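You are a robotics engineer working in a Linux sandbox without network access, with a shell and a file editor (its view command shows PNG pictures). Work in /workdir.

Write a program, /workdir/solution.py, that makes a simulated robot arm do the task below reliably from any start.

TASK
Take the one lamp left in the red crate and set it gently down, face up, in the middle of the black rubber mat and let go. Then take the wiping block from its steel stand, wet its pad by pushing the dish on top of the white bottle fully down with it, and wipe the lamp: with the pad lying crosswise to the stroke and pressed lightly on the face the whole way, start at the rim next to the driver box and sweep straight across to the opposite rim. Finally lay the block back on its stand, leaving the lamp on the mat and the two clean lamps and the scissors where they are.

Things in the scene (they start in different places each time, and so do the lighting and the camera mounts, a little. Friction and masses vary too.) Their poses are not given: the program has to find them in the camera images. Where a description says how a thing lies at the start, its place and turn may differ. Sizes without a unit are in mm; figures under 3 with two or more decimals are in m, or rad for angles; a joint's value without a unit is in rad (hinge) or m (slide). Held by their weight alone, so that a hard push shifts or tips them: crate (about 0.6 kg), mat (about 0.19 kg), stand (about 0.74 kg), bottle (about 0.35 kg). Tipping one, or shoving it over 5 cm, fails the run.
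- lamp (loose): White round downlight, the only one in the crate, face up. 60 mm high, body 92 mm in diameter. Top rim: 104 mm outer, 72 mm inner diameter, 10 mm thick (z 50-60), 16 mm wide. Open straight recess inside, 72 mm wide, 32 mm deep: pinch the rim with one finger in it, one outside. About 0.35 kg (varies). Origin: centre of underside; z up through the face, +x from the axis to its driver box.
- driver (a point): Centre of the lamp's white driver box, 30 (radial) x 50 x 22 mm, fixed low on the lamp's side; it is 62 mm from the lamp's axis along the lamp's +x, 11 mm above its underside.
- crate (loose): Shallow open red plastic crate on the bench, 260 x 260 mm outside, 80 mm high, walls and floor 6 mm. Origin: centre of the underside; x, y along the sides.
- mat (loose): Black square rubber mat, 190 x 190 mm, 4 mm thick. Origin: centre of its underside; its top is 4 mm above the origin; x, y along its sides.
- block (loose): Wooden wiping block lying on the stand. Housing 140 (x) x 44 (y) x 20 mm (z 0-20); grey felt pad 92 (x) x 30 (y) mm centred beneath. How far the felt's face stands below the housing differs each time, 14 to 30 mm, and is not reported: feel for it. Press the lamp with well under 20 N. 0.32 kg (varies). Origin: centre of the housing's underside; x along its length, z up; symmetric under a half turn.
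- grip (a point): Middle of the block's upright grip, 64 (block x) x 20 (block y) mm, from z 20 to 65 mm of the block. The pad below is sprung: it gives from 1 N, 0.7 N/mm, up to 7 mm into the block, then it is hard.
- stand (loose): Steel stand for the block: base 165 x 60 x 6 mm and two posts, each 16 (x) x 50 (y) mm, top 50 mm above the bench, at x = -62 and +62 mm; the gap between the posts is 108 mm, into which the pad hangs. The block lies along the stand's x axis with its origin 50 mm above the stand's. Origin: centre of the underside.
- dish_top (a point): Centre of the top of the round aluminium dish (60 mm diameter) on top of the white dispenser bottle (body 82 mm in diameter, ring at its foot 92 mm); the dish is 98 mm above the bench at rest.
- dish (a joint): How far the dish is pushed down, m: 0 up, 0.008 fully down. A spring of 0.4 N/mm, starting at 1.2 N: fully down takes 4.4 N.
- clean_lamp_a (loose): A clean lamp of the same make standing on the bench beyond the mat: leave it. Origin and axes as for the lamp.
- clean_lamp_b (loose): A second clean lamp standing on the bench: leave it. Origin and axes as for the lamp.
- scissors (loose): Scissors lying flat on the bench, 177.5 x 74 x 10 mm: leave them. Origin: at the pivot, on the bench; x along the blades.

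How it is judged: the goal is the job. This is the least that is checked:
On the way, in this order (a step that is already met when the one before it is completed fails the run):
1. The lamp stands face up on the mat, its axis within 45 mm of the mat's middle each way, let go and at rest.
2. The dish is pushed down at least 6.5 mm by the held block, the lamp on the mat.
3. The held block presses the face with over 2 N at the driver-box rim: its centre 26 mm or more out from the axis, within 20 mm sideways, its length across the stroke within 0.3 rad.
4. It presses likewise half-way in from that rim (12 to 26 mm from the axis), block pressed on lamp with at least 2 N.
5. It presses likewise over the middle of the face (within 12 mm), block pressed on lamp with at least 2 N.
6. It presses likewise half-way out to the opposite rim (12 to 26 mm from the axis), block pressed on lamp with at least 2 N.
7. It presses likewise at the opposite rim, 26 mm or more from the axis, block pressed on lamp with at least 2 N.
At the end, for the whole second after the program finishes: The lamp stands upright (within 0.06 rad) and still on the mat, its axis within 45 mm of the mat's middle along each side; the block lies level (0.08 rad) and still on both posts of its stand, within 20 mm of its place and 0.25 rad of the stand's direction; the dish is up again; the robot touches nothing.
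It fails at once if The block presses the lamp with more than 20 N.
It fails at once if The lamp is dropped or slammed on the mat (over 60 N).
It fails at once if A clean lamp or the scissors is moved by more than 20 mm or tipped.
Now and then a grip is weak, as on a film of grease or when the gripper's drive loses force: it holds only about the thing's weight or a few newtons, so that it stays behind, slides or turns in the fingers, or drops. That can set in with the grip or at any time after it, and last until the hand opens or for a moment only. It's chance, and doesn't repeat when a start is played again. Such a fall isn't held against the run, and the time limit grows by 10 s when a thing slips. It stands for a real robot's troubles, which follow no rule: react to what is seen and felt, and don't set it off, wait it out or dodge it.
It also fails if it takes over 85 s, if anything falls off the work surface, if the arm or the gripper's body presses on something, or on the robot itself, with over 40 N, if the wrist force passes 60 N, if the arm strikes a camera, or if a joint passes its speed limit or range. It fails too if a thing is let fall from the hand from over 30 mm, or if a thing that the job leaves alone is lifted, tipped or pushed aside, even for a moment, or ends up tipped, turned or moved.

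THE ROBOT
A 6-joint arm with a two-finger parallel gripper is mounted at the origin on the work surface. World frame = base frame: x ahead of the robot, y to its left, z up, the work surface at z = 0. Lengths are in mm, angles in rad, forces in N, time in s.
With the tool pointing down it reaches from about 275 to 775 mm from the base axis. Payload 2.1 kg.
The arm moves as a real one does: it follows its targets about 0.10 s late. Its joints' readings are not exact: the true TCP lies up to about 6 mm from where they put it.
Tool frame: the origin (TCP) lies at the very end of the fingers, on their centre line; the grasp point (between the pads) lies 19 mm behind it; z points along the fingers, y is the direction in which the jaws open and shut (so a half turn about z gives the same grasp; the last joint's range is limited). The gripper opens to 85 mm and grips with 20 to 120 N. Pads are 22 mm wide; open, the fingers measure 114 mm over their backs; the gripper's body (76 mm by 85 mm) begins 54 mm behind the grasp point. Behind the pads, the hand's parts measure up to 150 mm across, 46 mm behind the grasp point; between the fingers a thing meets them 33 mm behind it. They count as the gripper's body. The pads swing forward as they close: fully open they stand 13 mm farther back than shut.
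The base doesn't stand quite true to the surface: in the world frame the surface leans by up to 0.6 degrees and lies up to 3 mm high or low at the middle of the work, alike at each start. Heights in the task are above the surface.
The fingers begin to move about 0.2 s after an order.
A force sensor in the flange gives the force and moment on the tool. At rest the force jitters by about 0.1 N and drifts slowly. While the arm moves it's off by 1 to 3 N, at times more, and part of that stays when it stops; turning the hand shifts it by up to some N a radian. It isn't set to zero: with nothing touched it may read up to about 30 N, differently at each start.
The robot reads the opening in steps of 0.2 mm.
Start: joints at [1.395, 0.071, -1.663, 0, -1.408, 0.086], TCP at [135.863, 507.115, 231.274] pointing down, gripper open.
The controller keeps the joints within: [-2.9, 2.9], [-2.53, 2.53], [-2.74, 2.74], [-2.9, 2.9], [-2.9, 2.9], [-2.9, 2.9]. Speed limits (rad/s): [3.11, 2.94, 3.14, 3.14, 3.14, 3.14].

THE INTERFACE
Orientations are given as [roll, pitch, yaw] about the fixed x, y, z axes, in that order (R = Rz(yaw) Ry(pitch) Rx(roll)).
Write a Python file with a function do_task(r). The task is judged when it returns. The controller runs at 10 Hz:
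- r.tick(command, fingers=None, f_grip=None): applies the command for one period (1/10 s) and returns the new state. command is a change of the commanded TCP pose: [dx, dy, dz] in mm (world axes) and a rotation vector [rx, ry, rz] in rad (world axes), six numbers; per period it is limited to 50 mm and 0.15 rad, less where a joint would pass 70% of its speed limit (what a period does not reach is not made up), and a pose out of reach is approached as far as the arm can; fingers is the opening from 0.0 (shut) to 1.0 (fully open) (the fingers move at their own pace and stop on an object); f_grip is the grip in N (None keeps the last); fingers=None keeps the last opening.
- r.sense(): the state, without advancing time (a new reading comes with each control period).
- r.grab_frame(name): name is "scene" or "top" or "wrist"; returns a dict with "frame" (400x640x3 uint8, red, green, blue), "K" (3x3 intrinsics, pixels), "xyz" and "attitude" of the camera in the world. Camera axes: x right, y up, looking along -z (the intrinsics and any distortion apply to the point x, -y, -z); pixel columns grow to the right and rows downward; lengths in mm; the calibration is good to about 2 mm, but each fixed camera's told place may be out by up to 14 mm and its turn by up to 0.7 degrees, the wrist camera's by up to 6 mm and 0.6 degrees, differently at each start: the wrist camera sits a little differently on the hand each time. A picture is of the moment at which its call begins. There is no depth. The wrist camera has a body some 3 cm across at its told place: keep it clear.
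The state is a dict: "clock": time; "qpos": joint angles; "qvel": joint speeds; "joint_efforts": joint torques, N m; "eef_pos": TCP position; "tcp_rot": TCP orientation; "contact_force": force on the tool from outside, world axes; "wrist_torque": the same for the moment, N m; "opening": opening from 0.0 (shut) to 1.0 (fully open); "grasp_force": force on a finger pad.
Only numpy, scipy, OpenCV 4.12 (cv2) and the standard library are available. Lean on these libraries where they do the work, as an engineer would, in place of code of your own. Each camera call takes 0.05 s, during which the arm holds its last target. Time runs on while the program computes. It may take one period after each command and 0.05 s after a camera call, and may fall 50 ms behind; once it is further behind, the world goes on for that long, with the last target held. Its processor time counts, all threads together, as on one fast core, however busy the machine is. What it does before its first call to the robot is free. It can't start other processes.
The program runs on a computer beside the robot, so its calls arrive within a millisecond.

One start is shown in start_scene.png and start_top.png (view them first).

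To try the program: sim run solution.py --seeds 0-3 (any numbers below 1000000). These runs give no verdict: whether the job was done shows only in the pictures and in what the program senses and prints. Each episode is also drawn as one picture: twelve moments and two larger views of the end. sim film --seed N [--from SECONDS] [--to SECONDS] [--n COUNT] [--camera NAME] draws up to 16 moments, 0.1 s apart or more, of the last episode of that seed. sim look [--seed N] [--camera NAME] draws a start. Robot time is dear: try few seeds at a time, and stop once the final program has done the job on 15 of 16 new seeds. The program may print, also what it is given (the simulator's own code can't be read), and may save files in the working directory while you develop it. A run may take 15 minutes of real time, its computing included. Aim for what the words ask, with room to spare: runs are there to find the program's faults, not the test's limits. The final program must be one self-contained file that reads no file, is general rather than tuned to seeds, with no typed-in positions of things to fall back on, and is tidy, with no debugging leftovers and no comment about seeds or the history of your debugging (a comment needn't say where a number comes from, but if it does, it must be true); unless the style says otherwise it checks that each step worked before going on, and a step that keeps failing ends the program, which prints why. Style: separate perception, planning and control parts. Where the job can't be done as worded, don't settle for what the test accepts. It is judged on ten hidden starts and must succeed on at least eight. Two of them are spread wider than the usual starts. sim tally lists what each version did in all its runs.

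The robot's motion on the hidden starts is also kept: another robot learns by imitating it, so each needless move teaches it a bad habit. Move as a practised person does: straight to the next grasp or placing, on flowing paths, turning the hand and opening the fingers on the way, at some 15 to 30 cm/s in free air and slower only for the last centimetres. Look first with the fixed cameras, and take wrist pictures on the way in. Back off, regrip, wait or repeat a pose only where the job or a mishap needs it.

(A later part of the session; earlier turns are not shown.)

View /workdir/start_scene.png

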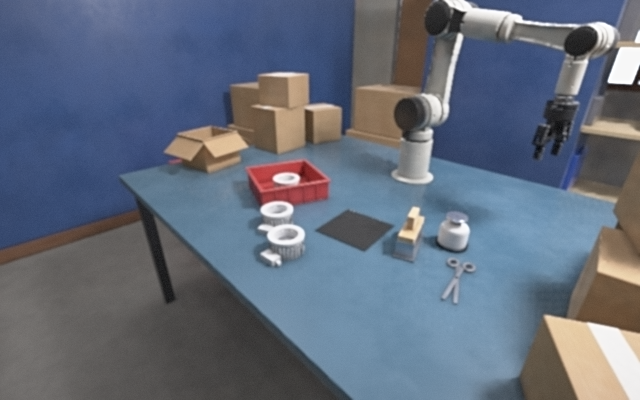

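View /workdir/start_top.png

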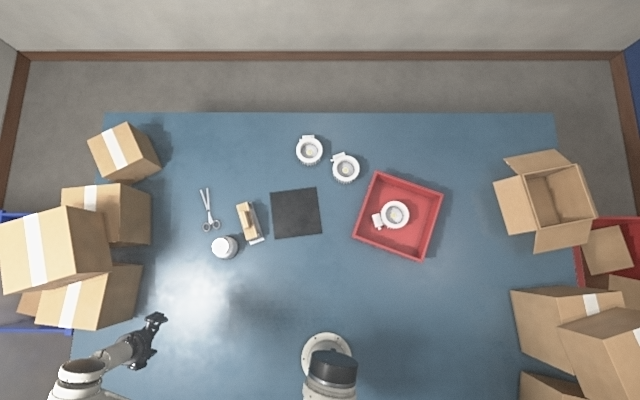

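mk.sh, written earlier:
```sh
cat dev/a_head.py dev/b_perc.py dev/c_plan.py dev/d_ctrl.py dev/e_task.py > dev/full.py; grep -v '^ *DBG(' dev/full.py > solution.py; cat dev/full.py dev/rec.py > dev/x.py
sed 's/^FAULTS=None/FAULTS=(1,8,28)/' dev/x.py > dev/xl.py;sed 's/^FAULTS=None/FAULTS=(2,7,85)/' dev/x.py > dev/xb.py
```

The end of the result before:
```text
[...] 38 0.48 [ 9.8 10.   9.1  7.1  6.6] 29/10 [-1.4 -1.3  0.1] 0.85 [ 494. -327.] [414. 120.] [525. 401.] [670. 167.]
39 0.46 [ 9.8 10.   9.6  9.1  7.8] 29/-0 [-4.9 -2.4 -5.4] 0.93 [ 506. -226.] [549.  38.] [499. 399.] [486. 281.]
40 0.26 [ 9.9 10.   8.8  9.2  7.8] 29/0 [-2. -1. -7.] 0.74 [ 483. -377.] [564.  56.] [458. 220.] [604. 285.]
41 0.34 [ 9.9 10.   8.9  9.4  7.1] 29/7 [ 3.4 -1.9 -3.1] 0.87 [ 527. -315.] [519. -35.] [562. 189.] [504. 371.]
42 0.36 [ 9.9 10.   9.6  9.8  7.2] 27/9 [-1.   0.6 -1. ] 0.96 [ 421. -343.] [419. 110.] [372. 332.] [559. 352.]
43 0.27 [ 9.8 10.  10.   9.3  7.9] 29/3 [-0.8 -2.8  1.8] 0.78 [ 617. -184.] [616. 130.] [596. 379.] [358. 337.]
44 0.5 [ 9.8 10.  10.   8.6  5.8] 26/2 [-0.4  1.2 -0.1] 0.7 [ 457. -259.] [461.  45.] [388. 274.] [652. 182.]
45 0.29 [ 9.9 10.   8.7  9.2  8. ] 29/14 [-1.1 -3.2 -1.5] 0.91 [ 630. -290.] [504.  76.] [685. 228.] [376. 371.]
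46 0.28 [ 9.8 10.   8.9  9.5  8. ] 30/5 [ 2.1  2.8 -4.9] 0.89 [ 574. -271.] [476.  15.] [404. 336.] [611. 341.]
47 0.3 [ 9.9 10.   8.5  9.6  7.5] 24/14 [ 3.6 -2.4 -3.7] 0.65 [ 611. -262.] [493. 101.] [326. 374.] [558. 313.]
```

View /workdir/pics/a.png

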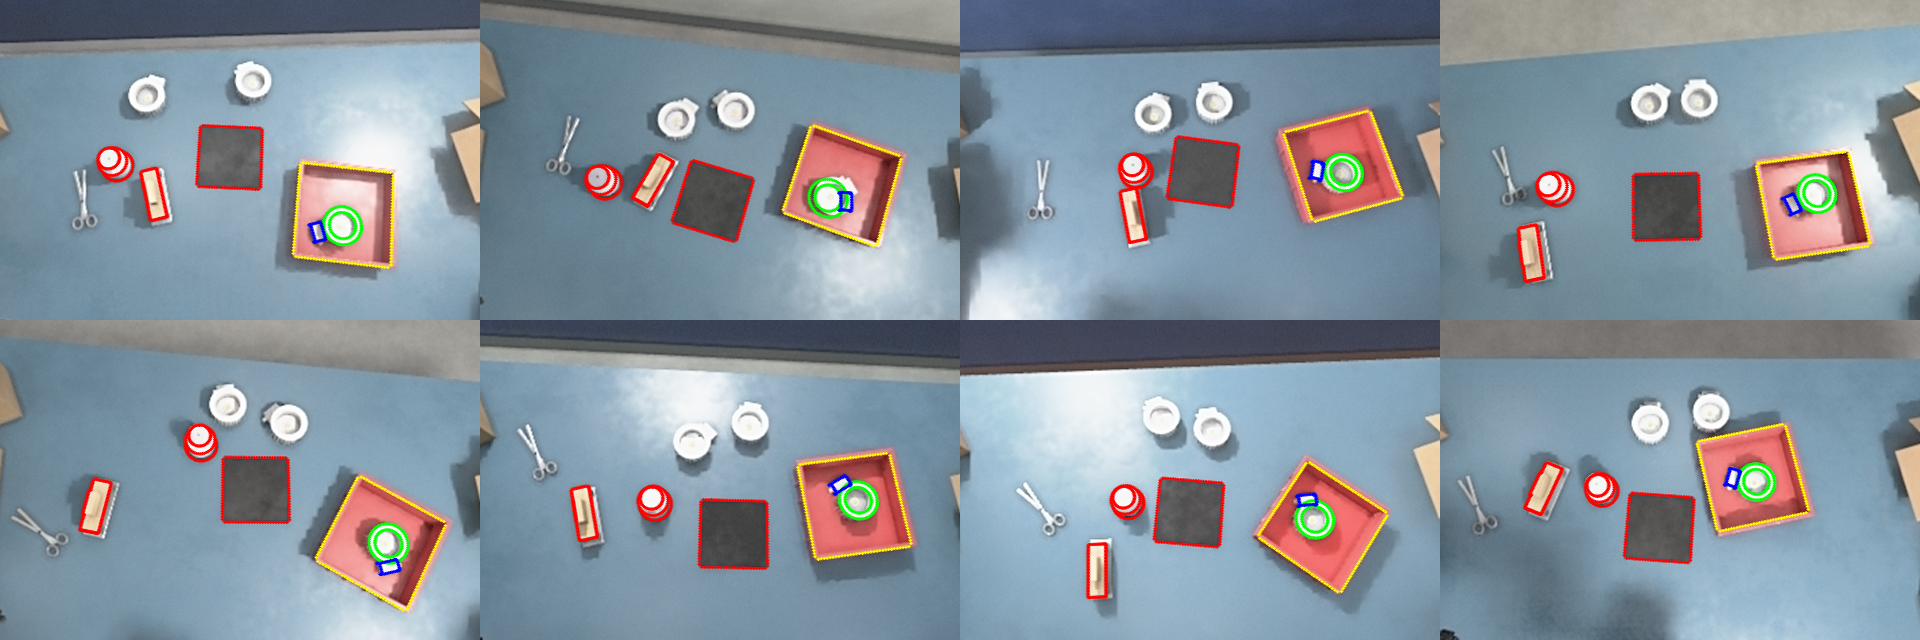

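```bash
cd /workdir && sh dev/mk.sh && wc -l solution.py && sed -n 1,620p solution.py
```

```bash
cd /workdir && sim tally; cat dev/mk.sh; cat dev/rec.py
```

```text
1644 solution.py
"""Set the lamp on the mat, wet the wiping block, wipe the lamp and put the block back.

Perception  finds the things in the fixed cameras and refines them with the wrist camera.
Planning    chooses the grips and lays out overlapping strokes that clear the obstacles.
Control     plays the strokes, feels for contact and watches the grip.
Task        runs the steps, checks each one and takes a slipped thing up again.

Lengths are in mm, angles in rad, forces in N; poses are 4 x 4 matrices.
"""
from dataclasses import dataclass
from itertools import product

import cv2
import numpy as np
from scipy.ndimage import gaussian_filter1d
from scipy.spatial.transform import Rotation

cv2.setNumThreads(1)

# Sizes of the things and of the hand.
LAMP_HEIGHT, RIM_OUTER, RIM_INNER, DRIVER_REACH = 60.0, 52.0, 36.0, 77.0
RIM_MIDDLE = (RIM_OUTER + RIM_INNER) / 2
CRATE_SIDE, CRATE_HEIGHT, CRATE_WALL = 260.0, 80.0, 6.0
MAT_SIDE, MAT_TOP = 190.0, 4.0
STAND_TOP, GRIP_TOP, GRIP_LENGTH, GRIP_WIDTH = 50.0, 65.0, 64.0, 20.0
PAD_SHORTEST, PAD_LONGEST, PAD_TRAVEL, PAD_STIFFNESS = 14.0, 30.0, 7.0, 0.7
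DISH_TOP, DISH_TRAVEL = 98.0, 8.0
FULL_OPENING, FINGER_THICKNESS, FINGER_SWING = 85.0, 14.5, 13.0
FINGERTIP_LEAD = 3.8  # by touch, the fingertips meet things this much sooner than by sight
NEAREST_REACH, FARTHEST_REACH = 280.0, 790.0
PERIOD = 0.1


class Failure(Exception):
    """A step can't be completed; the message says why."""


class Mishap(Exception):
    """A step went wrong in a way that is worth another try."""


def make_pose(position, yaw=0.0):
    pose = np.eye(4)
    pose[:2, :2] = [[np.cos(yaw), -np.sin(yaw)], [np.sin(yaw), np.cos(yaw)]]
    pose[:3, 3] = position
    return pose


def raised(pose, height):
    return make_pose((0, 0, height)) @ pose


def pose_from_angles(position, angles):
    pose = make_pose(position)
    pose[:3, :3] = Rotation.from_euler("xyz", angles).as_matrix()
    return pose


def transform(pose, points):
    return np.asarray(points, float) @ pose[:3, :3].T + pose[:3, 3]


def yaw_of(pose):
    return np.arctan2(pose[1, 0], pose[0, 0])


def tilt_of(pose):
    return np.arccos(np.clip(pose[2, 2], -1.0, 1.0))


def turn_between(a, b):
    return Rotation.from_matrix(a[:3, :3].T @ b[:3, :3]).magnitude()


def levelled(pose):
    return make_pose(pose[:3, 3], yaw_of(pose))


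def heading(angle):
    return np.array([np.cos(angle), np.sin(angle), 0.0])


def wrap(angle, period=2 * np.pi):
    return (angle + period / 2) % period - period / 2


# --------------------------------------------------------------------------------------
# Perception
# --------------------------------------------------------------------------------------

class Box:
    """Axis-aligned solid between two corners."""

    def __init__(self, low, high):
        self.low, self.high = np.minimum(low, high).astype(float), np.maximum(low, high)
        self.corners = np.array(list(product(*zip(self.low, self.high))))

    def hides(self, points, eye):
        ray = eye - points + 1e-9
        a, b = (self.low + 0.3 - points) / ray, (self.high - 0.3 - points) / ray
        return np.minimum(a, b).max(1).clip(0) < np.maximum(a, b).min(1).clip(None, 1)

    def edges(self, spacing, bottom=True):
        x0, y0, z0 = self.low
        x1, y1, z1 = self.high
        corners = [(x0, y0), (x1, y0), (x1, y1), (x0, y1)]
        lines = [line((*c, z0), (*c, z1), spacing) for c in corners if z1 - z0 > spacing]
        for z in (z1, z0) if bottom else (z1,):
            lines += [line((*corners[i - 1], z), (*corners[i], z), spacing) for i in range(4)]
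        return np.vstack(lines)


class Drum:
    """Solid cylinder about the z axis."""

    def __init__(self, radius, bottom, top):
        self.radius, self.bottom, self.top = radius, bottom, top

    def hides(self, points, eye):
        ray = eye - points + 1e-9
        a = (self.bottom + 0.3 - points[:, 2]) / ray[:, 2]
        b = (self.top - 0.3 - points[:, 2]) / ray[:, 2]
        enter, leave = np.minimum(a, b).clip(0), np.maximum(a, b).clip(None, 1)
        nearest = -(points[:, :2] * ray[:, :2]).sum(1) / (ray[:, :2] ** 2).sum(1)
        closest = points[:, :2] + np.clip(nearest, enter, leave)[:, None] * ray[:, :2]
        return (enter < leave) & (np.linalg.norm(closest, axis=1) < self.radius - 0.3)


class Cup(Drum):
    """A drum with a recess, whose floor shows through its mouth."""

    def __init__(self, radius, bottom, top, mouth):
        super().__init__(radius, bottom, top)
        self.mouth = mouth

    def hides(self, points, eye):
        ray = eye - points + 1e-9
        exits = points[:, :2] + ((self.top - points[:, 2]) / ray[:, 2])[:, None] * ray[:, :2]
        in_sight = ((np.linalg.norm(points[:, :2], axis=1) < self.mouth + 0.1)
                    & (np.linalg.norm(exits, axis=1) < self.mouth + 0.1) & (eye[2] > self.top))
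        return super().hides(points, eye) & ~in_sight


def line(start, end, spacing):
    """Rows of (point, tangent) along a straight edge."""
    start, end = np.array(start, float), np.array(end, float)
    length = np.linalg.norm(end - start)
    count = max(2, round(length / spacing))
    share = (np.arange(count)[:, None] + 1.0) / (count + 1)
    return np.hstack([start + share * (end - start), np.tile((end - start) / length, (count, 1))])


def circle(radius, z, count):
    """Rows of (point, tangent) along a level circle."""
    angle = np.linspace(0, 2 * np.pi, count, endpoint=False)
    c, s = np.cos(angle), np.sin(angle)
    return np.column_stack([radius * c, radius * s, np.full(count, z), -s, c, np.zeros(count)])


def square(side, z):
    """Rows of (point, tangent) along a level square."""
    return Box((-side / 2, -side / 2, z), (side / 2, side / 2, z)).edges(8, bottom=False)


class Shape:
    """The edges a thing shows in a picture and the solids that may hide them.

    `bloom` is by how many pixels overexposure and blur may swell its bright parts.
    """

    def __init__(self, edges, solids=(), bloom=1e-3):
        edges = np.vstack(edges)
        self.points, self.tangents = edges[:, :3], edges[:, 3:]
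        self.solids, self.bloom = solids, bloom

    def hides(self, points, eye):
        hidden = np.zeros(len(points), bool)
        for solid in self.solids:
            hidden |= solid.hides(points, eye)
        return hidden

    def showing(self, eye):
        """Which edge points show from `eye`, given in the shape's frame."""
        return ~self.hides(self.points, eye)

    def contrast(self, image):
        """The picture in which the edges are looked for."""
        return image


class WoodOutline(Shape):
    """Only the silhouette, in a picture of red less blue: grain and shadows don't mislead it."""

    def showing(self, eye):
        ray = self.points - eye
        side = np.cross(self.tangents, ray)
        side *= 2 / (np.linalg.norm(side, axis=1, keepdims=True) + 1e-9)
        behind = self.points + ray
        return super().showing(eye) & ~(self.hides(behind + side, eye)
                                        & self.hides(behind - side, eye))

    def contrast(self, image):
        warmth = cv2.addWeighted(image[..., 0], 0.8, image[..., 2], -0.8, 32).clip(0, 100)
        return cv2.merge([cv2.GaussianBlur(warmth, (0, 0), 0.8)] * 3)


DRIVER = Box((47, -25, 0), (DRIVER_REACH, 25, 22))
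HOUSING = Box((-70, -22, 0), (70, 22, 20))
GRIP = Box((-GRIP_LENGTH / 2, -GRIP_WIDTH / 2, 20), (GRIP_LENGTH / 2, GRIP_WIDTH / 2, GRIP_TOP))
LAMP_SOLIDS = (Cup(RIM_OUTER, 50, LAMP_HEIGHT, RIM_INNER), Cup(46, 0, LAMP_HEIGHT, RIM_INNER))
RIM_EDGES = [circle(RIM_OUTER, LAMP_HEIGHT, 64), circle(RIM_INNER, LAMP_HEIGHT, 48)]
RIM = Shape(RIM_EDGES, LAMP_SOLIDS, bloom=0.8)
WHOLE_LAMP = Shape(RIM_EDGES + [circle(RIM_OUTER, 50, 32), circle(RIM_INNER, 28, 32),
                                circle(46, 0, 32), circle(8, 30, 12)],
                   LAMP_SOLIDS, bloom=0.8)
BLOCK = WoodOutline([HOUSING.edges(4), GRIP.edges(4)], (HOUSING, GRIP))
BLOCK_EDGES = Shape([HOUSING.edges(5), GRIP.edges(4)], (HOUSING, GRIP))
BLOCK_ENDS = np.array([(-70.0, 0.0, 20.0), (70.0, 0.0, 20.0)])
MAT = Shape([square(MAT_SIDE, MAT_TOP)])
CRATE = Shape([square(CRATE_SIDE, CRATE_HEIGHT)])
BOTTLE_RINGS = ((30.0, DISH_TOP), (41.0, 60.0), (46.0, 3.0))
BOTTLE = Shape([circle(radius, z, 48) for radius, z in BOTTLE_RINGS],
               (Drum(30, DISH_TOP - 4, DISH_TOP), Drum(41, 0, 60)))


def hand_solids(gap):
    """The palm, the fingers and their linkage in the tool frame, a little oversize."""
    solids = [Box((-41, -48, -130), (41, 48, -70))]
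    for side in (1, -1):
        solids += [Box((-14, side * (gap / 2 - 2), -60), (14, side * (gap / 2 + 16), 2)),
                   Box((-24, side * min(gap / 2 - 7, 15), -130), (22, side * 78, -42))]
    return solids


def open_pad_outline(origin):
    """Outline of the two fully open pads in the tool frame, about the given origin."""
    lines = []
    for side in (1, -1):
        inner, outer, tip = side * FULL_OPENING / 2, side * (FULL_OPENING / 2 + 7), -FINGER_SWING
        lines += [line((9, inner, tip), (-9, inner, tip), 1.5),
                  line((-11, inner, tip - 3), (-11, inner, tip - 28), 2),
                  line((11, inner, tip - 3), (11, inner, tip - 34), 3),
                  line((10, inner, tip - 0.5), (10, outer, tip - 0.5), 1)]
    return Shape([np.vstack(lines) - [*origin, 0, 0, 0]])


class View:
    """One picture with its camera; `occluders` are (pose, solids) standing in the way."""

    def __init__(self, image, intrinsics, pose, occluders=(), tool=None):
        self.image, self.intrinsics, self.pose, self.tool = image, intrinsics, pose, tool
        self.occluders = list(occluders)
        self.size = np.array(image.shape[1::-1])
        self.eye = pose[:3, 3]
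        self.matrix = intrinsics @ np.diag([1.0, -1.0, -1.0]) @ pose[:3, :3].T

    def halved(self):
        return View(cv2.pyrDown(self.image), np.diag([0.5, 0.5, 1.0]) @ self.intrinsics, self.pose,
                    self.occluders)

    def project(self, points):
        rays = (points - self.eye) @ self.matrix.T
        return rays[:, :2] / rays[:, 2:].clip(1e-3)

    def back_project(self, pixel, z):
        """The point at height z that is seen at a pixel."""
        ray = np.linalg.solve(self.matrix, [*pixel, 1.0])
        return self.eye + ray * (z - self.eye[2]) / ray[2]

    def sees(self, shape, pose, points=None):
        """Which of the shape's edge points, or of other points on it, the picture shows."""
        eye = transform(np.linalg.inv(pose), self.eye)
        seen = shape.showing(eye) if points is None else ~shape.hides(points, eye)
        world = transform(pose, shape.points if points is None else points)
        pixels = self.project(world)
        seen &= ((pixels > 4) & (pixels < self.size - 5)).all(1)
        for frame, solids in self.occluders:
            back = np.linalg.inv(frame)
            for solid in solids:
                seen &= ~solid.hides(transform(back, world), transform(back, self.eye))
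        return seen

    def outline(self, shape, pose):
        """World points, pixels and picture normals of the shape's visible edges."""
        seen = self.sees(shape, pose)
        world = transform(pose, shape.points[seen])
        pixels = self.project(world)
        along = self.project(world + shape.tangents[seen] @ pose[:3, :3].T) - pixels
        along /= np.linalg.norm(along, axis=1, keepdims=True) + 1e-9
        return world, pixels, along[:, ::-1] * [1, -1]


def sample(image, pixels):
    return cv2.remap(image, pixels.astype(np.float32), None, cv2.INTER_LINEAR,
                     borderMode=cv2.BORDER_REPLICATE).astype(np.float32)


class Plan:
    """A grid on the bench onto which pictures are rectified."""

    def __init__(self, low, high, cell):
        self.low, self.cell = np.array(low, float), cell
        self.size = tuple(int(n) + 1 for n in (np.array(high) - low) / cell)

    def rectify(self, view, z):
        warp = view.matrix @ np.column_stack([[self.cell, 0, 0], [0, self.cell, 0],
                                              np.array([*self.low, z]) - view.eye])
        return cv2.warpPerspective(view.image, warp, self.size, borderMode=cv2.BORDER_REPLICATE,
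                                   flags=cv2.INTER_LINEAR | cv2.WARP_INVERSE_MAP)

    def place(self, cell):
        return self.low + self.cell * np.array(cell)

    def rings(self, view, z, radii):
        """Per cell, how well level circles about it at height z lie on edges."""
        field = edge_field(self.rectify(view, z), 0.7)
        half = int(max(radii) / self.cell) + 3
        y, x = np.mgrid[-half:half + 1, -half:half + 1]
        weight = sum(np.exp(-1.4 * (np.hypot(x, y) - r / self.cell) ** 2) for r in radii)
        weight, angle = weight / weight.sum(), 2 * np.arctan2(y, x)
        return (cv2.filter2D(field[0], -1, weight * np.cos(angle))
                + cv2.filter2D(field[1], -1, weight * np.sin(angle)))

    def rectangles(self, mask, length, width, slack):
        """(xy, yaw) of the mask's blobs whose bounding rectangle has that size, best first."""
        mask = cv2.morphologyEx(mask.astype(np.uint8), cv2.MORPH_OPEN, np.ones((3, 3), np.uint8))
        found = []
        for contour in cv2.findContours(mask, cv2.RETR_EXTERNAL, cv2.CHAIN_APPROX_SIMPLE)[0]:
            centre, (a, b), degrees = cv2.minAreaRect(contour)
            misfit = max(abs(max(a, b) * self.cell - length), abs(min(a, b) * self.cell - width))
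            if misfit < slack and cv2.contourArea(cv2.convexHull(contour)) > 0.6 * a * b:
                found.append((misfit, self.place(centre), np.radians(degrees + 90 * (b > a))))
        return [item[1:] for item in sorted(found, key=lambda item: item[0])]


WORK_AREA = Plan((120, -700), (930, 700), 3.5)


def edge_field(image, blur):
    """Cosine and sine of twice the edge direction, fading out where the edge is faint."""
    smooth = cv2.GaussianBlur(image.astype(np.float32), (0, 0), blur)
    gx, gy = (cv2.Sobel(smooth, cv2.CV_32F, *d, scale=1 / 8) for d in ((1, 0), (0, 1)))
    mean = np.full((1, 3), 1 / 3, np.float32)
    xx, yy, xy = (cv2.transform(term, mean) for term in (gx * gx, gy * gy, gx * gy))
    energy = xx + yy + 4.5 / blur ** 2
    return (xx - yy) / energy, 2 * xy / energy


def match_outline(view, shape, pose, field, reach):
    """Slide the shape's outline up to `reach` pixels over an edge field padded by as much.

    Returns the pose at the best match and that match's score.
    """
    world, pixels, normals = view.outline(shape, pose)
    if len(world) < 20:
        return pose, 0.0
    span = 2 * reach + 1
    score = np.zeros((span, span), np.float32)
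    for (u, v), (nx, ny) in zip(np.round(pixels).astype(int), normals.tolist()):
        window = np.s_[v:v + span, u:u + span]
        score += (nx * nx - ny * ny) * field[0][window] + 2 * nx * ny * field[1][window]
    _, best, _, cell = cv2.minMaxLoc(score)
    centre = world.mean(0)
    moved = view.back_project(view.project(centre[None])[0] + cell - reach, centre[2])
    return make_pose(moved - centre) @ pose, best / len(world)


def padded_field(image, reach, blur):
    return [np.pad(part, reach) for part in edge_field(image, blur)]


def search_shift(view, shape, pose, reach):
    field = padded_field(shape.contrast(view.image), reach, 1.2)
    return match_outline(view, shape, pose, field, reach)[0]


def nearest_edges(image, pixels, normals, reach):
    """Along each normal, the likeliest edge: its distance, its weight and its darker side."""
    steps = np.arange(-reach - 2, reach + 3)
    across = pixels[:, None] + steps[:, None] * normals[:, None]
    along = normals[:, None, ::-1] * [1, -1]
    profile = sum(sample(image, across + k * along) for k in (-1, 0, 1)) / 3
    rise = (profile[:, 2:] - profile[:, :-2]) / 2
    slope = np.linalg.norm(rise, axis=2)
    left, middle, right = slope[:, :-2], slope[:, 1:-1], slope[:, 2:]
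    strength = np.where((middle >= left) & (middle > right), middle ** 2 / (middle ** 2 + 25), 0)
    best = (strength * np.exp(-(steps[2:-2] / reach) ** 2)).argmax(1)
    at = np.arange(len(pixels)), best
    bend = np.minimum(left[at] - 2 * middle[at] + right[at], -1e-6)
    offsets = best - reach + np.clip((left[at] - right[at]) / (2 * bend), -0.5, 0.5)
    return offsets, strength[at], -np.sign(rise[:, 1:-1].sum(2)[at])


def fit_pose(view, shape, pose, spread, reaches=(7, 4, 3, 2)):
    """Pull the shape's edges onto the picture's.

    `spread` says how far the pose may be off: along and about its own x, y and z.
    Returns the pose and the share of the visible outline that lies on edges.
    """
    stiffness, total, support = 1 / np.square([*spread, *[shape.bloom] * 3]), np.zeros(9), 0.0
    image = shape.contrast(view.image)
    for reach in reaches:
        world, pixels, normals = view.outline(shape, pose)
        if len(world) < 20:
            return pose, 0.0
        offsets, strength, darker = nearest_edges(image, pixels, normals, reach)
        depth = (world - view.eye) @ view.matrix[2]
        slide = (normals @ view.matrix[:2]
                 - (normals * pixels).sum(1)[:, None] * view.matrix[2]) / depth[:, None]
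        swing = np.cross(world - pose[:3, 3], slide)
        swell = darker[:, None] * np.column_stack([normals ** 2, normals.prod(1)])
        jacobian = np.hstack([slide @ pose[:3, :3], swing @ pose[:3, :3], swell])
        step = np.zeros(9)
        for scale in (reach, reach / 2, reach / 3, reach / 4):
            weight = strength / (1 + ((offsets - jacobian @ step) / scale) ** 2) ** 2
            step = np.linalg.solve(jacobian.T * weight @ jacobian + np.diag(stiffness),
                                   jacobian.T @ (weight * offsets) - stiffness * total)
        total[:6] += step[:6]
        pose = pose @ pose_from_angles(step[:3], step[3:6])
        support = np.mean((np.abs(offsets - jacobian @ step) < 1.0) & (strength > 0.25))
    return pose, support


DRIVER_TURNS = np.radians(np.arange(0, 360, 3))


def driver_probes(step):
    """Points `step` outside the top edges of the driver box, for each turn about the lamp's axis."""
    border = np.vstack([line((54, side * 25, 22), (DRIVER_REACH, side * 25, 22), 3.5)
                        for side in (1, -1)]
                       + [line((DRIVER_REACH, -25, 22), (DRIVER_REACH, 25, 22), 5)])
    points = border[:, :3] + step * np.abs(border[:, [4, 3, 5]]) * np.sign(border[:, :3])
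    return np.vstack([transform(make_pose((0, 0, 0), turn), points) for turn in DRIVER_TURNS])


DRIVER_PROBES = (driver_probes(-5), driver_probes(6))


def driver_votes(view, lamp):
    """For each turn, the evidence that a white box stands out there beside the lamp."""
    white, seen = [], True
    for points in DRIVER_PROBES:
        pixels = view.project(transform(lamp, points)).reshape(len(DRIVER_TURNS), -1, 2)
        colours = sample(view.image, pixels)
        white.append(2 * colours.min(2) - colours.max(2))
        seen = seen & view.sees(RIM, lamp, points).reshape(len(DRIVER_TURNS), -1)
    contrast = np.where(seen, np.clip(white[0] - white[1], -60, 60) - 20, 0).sum(1)
    return gaussian_filter1d(contrast / (seen.sum(1) + 6), 1.5, mode="wrap")


def is_wood(picture):
    red, green, blue = cv2.split(picture.astype(np.float32))
    return (red > 1.06 * blue + 4) & (green > blue + 3) & (red < 1.5 * green)


def peak_cells(score, count, apart):
    score, cells = score.copy(), []
    for _ in range(count):
        cells.append(cv2.minMaxLoc(score)[3])
        cv2.circle(score, cells[-1], apart, -9.0, -1)
    return cells


def best_near(score, cell, reach):
    """Highest score within `reach` cells of a cell, and where it is."""
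    low = np.maximum(np.array(cell) - reach, 0)
    _, value, _, at = cv2.minMaxLoc(score[low[1]:cell[1] + reach + 1, low[0]:cell[0] + reach + 1])
    return value, low + at


# How far a pose may be off when it is fitted.
ON_BENCH = (20, 20, 1e-3, 1e-4, 1e-4, 0.2)
LEVEL = (15, 15, 4, 1e-4, 1e-4, 0.1)
ANY_WAY = (6, 6, 6, 0.15, 0.15, 0.15)


def best_fit(top, shape, guesses, name):
    """The guess that fits the top view best; stops at the first that fits beyond doubt."""
    best, best_support = None, 0.5
    for guess in guesses:
        pose, support = fit_pose(top, shape, search_shift(top, shape, guess, 5), ON_BENCH, (3, 2))
        if support > best_support:
            best, best_support = pose, support
        if support > 0.88:
            break
    if best is None:
        raise Failure(f"the {name} is not to be seen")
    return best


# Glare washes colours out, so each of these tries ever fainter ones.

def find_crate(top):
    red, green, blue = cv2.split(WORK_AREA.rectify(top, CRATE_HEIGHT).astype(np.float32))
    redness = red - green - np.abs(green - blue)
    return best_fit(top, CRATE, (make_pose((*xy, 0), yaw) for level in (35, 18, 8) for xy, yaw in
                                 WORK_AREA.rectangles(redness > level, CRATE_SIDE, CRATE_SIDE, 45)),
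                    "crate")


def find_mat(top):
    light = cv2.GaussianBlur(WORK_AREA.rectify(top, MAT_TOP), (0, 0), 1)[..., 2]
    width = int(1.5 * MAT_SIDE / WORK_AREA.cell) | 1
    around = cv2.morphologyEx(light, cv2.MORPH_CLOSE, np.ones((width, width), np.uint8))
    return best_fit(top, MAT, (make_pose((*xy, 0), yaw) for share in (0.55, 0.7, 0.4, 0.82, 0.92)
                               for xy, yaw in
                               WORK_AREA.rectangles(light < share * around, MAT_SIDE, MAT_SIDE, 35)),
                    "mat")


def find_block(top):
    red, green, blue = cv2.split(WORK_AREA.rectify(top, STAND_TOP + 20).astype(np.float32))
    warmth = np.where((green > blue) & (red < 1.5 * green), red - blue, 0)
    return best_fit(top, BLOCK, (make_pose((*xy, STAND_TOP), yaw) for level in (18, 32, 8)
                                 for xy, yaw in WORK_AREA.rectangles(warmth > level, 140, 48, 30)
                                 if np.linalg.norm(xy) < FARTHEST_REACH),
                    "wiping block")


def find_round_things(top, side, crate):
    """Poses of the lamp in the crate, of the bottle and of the two clean lamps."""
    lamp_score = WORK_AREA.rings(top, LAMP_HEIGHT + 2, (RIM_OUTER, RIM_INNER))
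    top_score = sum(WORK_AREA.rings(top, z, (r,)) for r, z in BOTTLE_RINGS) / 3
    side_score = WORK_AREA.rings(side, DISH_TOP, (BOTTLE_RINGS[0][0],))
    cells = peak_cells(np.maximum(lamp_score, top_score), 4, 22)
    lamp = min(cells, key=lambda c: np.linalg.norm(WORK_AREA.place(c) - crate[:2, 3]))
    if np.linalg.norm(WORK_AREA.place(lamp) - crate[:2, 3]) > CRATE_SIDE / 2:
        raise Failure("there is no lamp to be seen in the crate")
    cells.remove(lamp)
    bottle = max(cells, key=lambda c: best_near(top_score, c, 5)[0] - best_near(lamp_score, c, 5)[0]
                 + 0.3 * best_near(side_score, c, 12)[0])
    cells.remove(bottle)

    def pose_at(score, cell, z):
        return make_pose((*WORK_AREA.place(best_near(score, cell, 5)[1]), z))

    rim = fit_pose(top, RIM, pose_at(lamp_score, lamp, CRATE_WALL), ON_BENCH, (2, 2))[0]
    bottle = fit_pose(top, BOTTLE, pose_at(top_score, bottle, 0), ON_BENCH, (2,))[0]
    return rim, bottle, [pose_at(lamp_score, cell, 0) for cell in cells]


def calibrate_mount(image, intrinsics, told):
    """The wrist camera's true pose in the tool frame, from where it sees the open pads."""
    view, origin = View(image, intrinsics, told), make_pose(told[:3, 3])
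    pads = open_pad_outline(told[:3, 3])
    start = search_shift(view, pads, origin, 20)
    seen, support = fit_pose(view, pads, start, (4, 4, 3, 0.003, 0.003, 0.005), (4, 3, 2))
    mount = origin @ np.linalg.inv(seen) @ told if support > 0.5 else told
    return raised(mount, -FINGERTIP_LEAD)


class Eyes:
    """The three cameras. The wrist camera's mount is corrected from its first picture."""

    def __init__(self, robot):
        self.robot = robot
        shot, state = robot.grab_frame("wrist"), robot.sense()
        tool = pose_from_angles(state["eef_pos"], state["tcp_rot"])
        self.intrinsics, self.blank = shot["K"], np.zeros_like(shot["frame"])
        self.told = np.linalg.inv(tool) @ pose_from_angles(shot["xyz"], shot["attitude"])
        self.mount = calibrate_mount(shot["frame"], shot["K"], self.told)

    def fixed(self, name):
        shot = self.robot.grab_frame(name)
        return View(shot["frame"], shot["K"], pose_from_angles(shot["xyz"], shot["attitude"]))

    def wrist_at(self, tool, gap, image=None):
        """The wrist camera's view from a tool pose; without an image it only tells what is in it."""
        image = self.blank if image is None else image
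        return View(image, self.intrinsics, tool @ self.mount, [(tool, hand_solids(gap))], tool)

    def wrist(self, gap):
        shot = self.robot.grab_frame("wrist")
        tool = pose_from_angles(shot["xyz"], shot["attitude"]) @ np.linalg.inv(self.told)
        return self.wrist_at(tool, gap, shot["frame"])


def find_fallen_lamp(view, near, clean_lamps):
    """Pose of the lamp, upright or leaning any way, about `near`; None if its face isn't seen."""
    coarse, reach = view.halved(), 60
    field = padded_field(coarse.image, reach, 1.0)

    def fitted(pose):
        pose = fit_pose(view, RIM, pose, (20, 20, 20, 0.25, 0.25, 1e-4), (8, 5, 3, 3))[0]
        pose, support = fit_pose(view, WHOLE_LAMP, pose, ANY_WAY, (3, 2))
        clean = any(np.linalg.norm((pose - other.pose)[:2, 3]) < 60 for other in clean_lamps)
        return pose, 0.0 if clean else support

    def matched(lean, height):
        pose = make_pose((*near[:2], height))
        pose[:3, :3] = Rotation.from_rotvec(lean).as_matrix()
        pose = pose @ make_pose((0, 0, -LAMP_HEIGHT / 2))
        if pose[:3, 2] @ (view.eye - pose[:3, 3]) < 100:
            return pose, 0.0
        return match_outline(coarse, RIM, pose, field, reach)

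    def best(fits):
        return max(fits, key=lambda fit: fit[1])

    for lamp in clean_lamps:
        rim = np.int32(coarse.project(transform(lamp.pose, RIM.points)) + reach).clip(-999, 999)
        for part in field:
            cv2.fillConvexPoly(part, cv2.convexHull(rim), 0.0)
    pose, support = fitted(matched(np.zeros(3), 38)[0])
    if support < 0.8:
        leans = [tilt * heading(2 * np.pi * k / count) for tilt, count in
                 ((0, 1), (0.4, 6), (0.7, 10), (0.95, 12), (1.2, 12), (1.45, 12)) for k in range(count)]
        guesses = sorted((matched(*option) for option in product(leans, (38, 62, 90))),
                         key=lambda guess: -guess[1])
        pose, support = best([(pose, support)] + [fitted(guess) for guess, _ in guesses[:10]])
    if support < 0.8:
        face = pose @ make_pose((0, 0, LAMP_HEIGHT))
        nudged = [make_pose(nearer * (view.eye - face[:3, 3])) @ face
                  @ pose_from_angles((0, 0, 0), 0.2 * heading(k * np.pi / 3))
                  @ make_pose((0, 0, -LAMP_HEIGHT)) for k, nearer in product(range(6), (-0.03, 0.03))]
        pose, support = best([(pose, support)] + [fitted(start) for start in nudged])
    return pose if support > 0.58 else None


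def wood_blob(view, near):
```

```text
version 1, dev/grab.py: 2 runs, on seeds 0-1; peak wrist force 0 N, highest fall 0 mm, largest shift of a thing to be left alone 0 mm
version 2, dev/grab.py: 46 runs, on seeds 2-11,100-135; peak wrist force 0 N, highest fall 0 mm, largest shift of a thing to be left alone 0 mm
version 3, dev/x.py: 3 runs, on seeds 0-2; peak wrist force 29 N, highest fall 0 mm, largest shift of a thing to be left alone 0 mm
version 4, dev/x.py: 4 runs, on seeds 3-6; peak wrist force 31 N, highest fall 0 mm, largest shift of a thing to be left alone 0 mm
version 5, dev/x.py: 4 runs, on seeds 7-10; peak wrist force 27 N, highest fall 0 mm, largest shift of a thing to be left alone 0 mm
version 6, dev/xt.py: 3 runs, on seeds 7-9; peak wrist force 28 N, highest fall 0 mm, largest shift of a thing to be left alone 0 mm
version 7, dev/xb.py: 6 runs, on seeds 12-17; peak wrist force 16 N, highest fall 91 mm, largest shift of a thing to be left alone 0 mm
version 8, dev/xl.py: 6 runs, on seeds 18-23; peak wrist force 15 N, highest fall 59 mm, largest shift of a thing to be left alone 0 mm
version 9, dev/xb.py: 6 runs, on seeds 24-29; peak wrist force 29 N, highest fall 54 mm, largest shift of a thing to be left alone 0 mm
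version 10, dev/sb.py: 3 runs, on seeds 30-32; peak wrist force 67 N, highest fall 15 mm, largest shift of a thing to be left alone 0 mm
version 11, dev/sl.py: 2 runs, on seeds 33-34; peak wrist force 16 N, highest fall 12 mm, largest shift of a thing to be left alone 0 mm
The program as it stands hasn't run.
cat dev/a_head.py dev/b_perc.py dev/c_plan.py dev/d_ctrl.py dev/e_task.py > dev/full.py; grep -v '^ *DBG(' dev/full.py > solution.py; cat dev/full.py dev/rec.py > dev/x.py
sed 's/^FAULTS=None/FAULTS=(1,9,24)/' dev/x.py > dev/xl.py;sed 's/^FAULTS=None/FAULTS=(2,8,17)/' dev/x.py > dev/xb.py
cat dev/full.py dev/stage.py dev/rec.py > dev/sb.py; sed "s/^MODE='block'/MODE='lamp'/" dev/sb.py > dev/sl.py

import pickle,time as _t
_main=do_task
FAULTS=None
def DBG(*a): print('     %.1f'%_R.last['clock'],*[np.round(x,1) if isinstance(x,np.ndarray) else '%.2f'%x if isinstance(x,float) else x for x in a])
class _Rec:
    def __init__(s,r): s.r=r;s.ticks=[];s.shots=[];s.marks=[];s.last=None;s.n=0;s.k=0;s.prev=1;s.fault=None
    def tick(s,c,fingers=None,f_grip=None):
        if fingers==0 and s.prev!=0: s.n+=1;s.k=0
        s.prev=fingers;s.k+=1;f=fingers
        if s.fault and fingers==0 and s.n==s.fault[0] and s.fault[1]<=s.k<s.fault[1]+s.fault[2]:
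            if s.k==s.fault[1]: s.g=s.last['opening']+s.fault[3]/85;DBG('INJECT',s.fault)
            f=s.g
        st=s.r.tick(c,f,f_grip);s.ticks.append((np.array(c),fingers,st));s.last=st;return st
    def sense(s): s.last=s.r.sense();return s.last
    def grab_frame(s,n):
        f=s.r.grab_frame(n);s.shots.append((n,f,s.last));return f
def do_task(r):
    global _R
    R=_R=_Rec(r)
    if FAULTS:
        g=np.random.default_rng();n,lo,hi=FAULTS;R.fault=(n,int(g.integers(lo,hi)),int(g.choice([4,5])),float(g.choice([3,5])))
    try: _main(R)
    finally:
        f='/workdir/data/r_%d.pkl'%(_t.time()*1000);print(f)
        pickle.dump(dict(ticks=R.ticks,shots=R.shots,marks=R.marks),open(f,'wb'))
```

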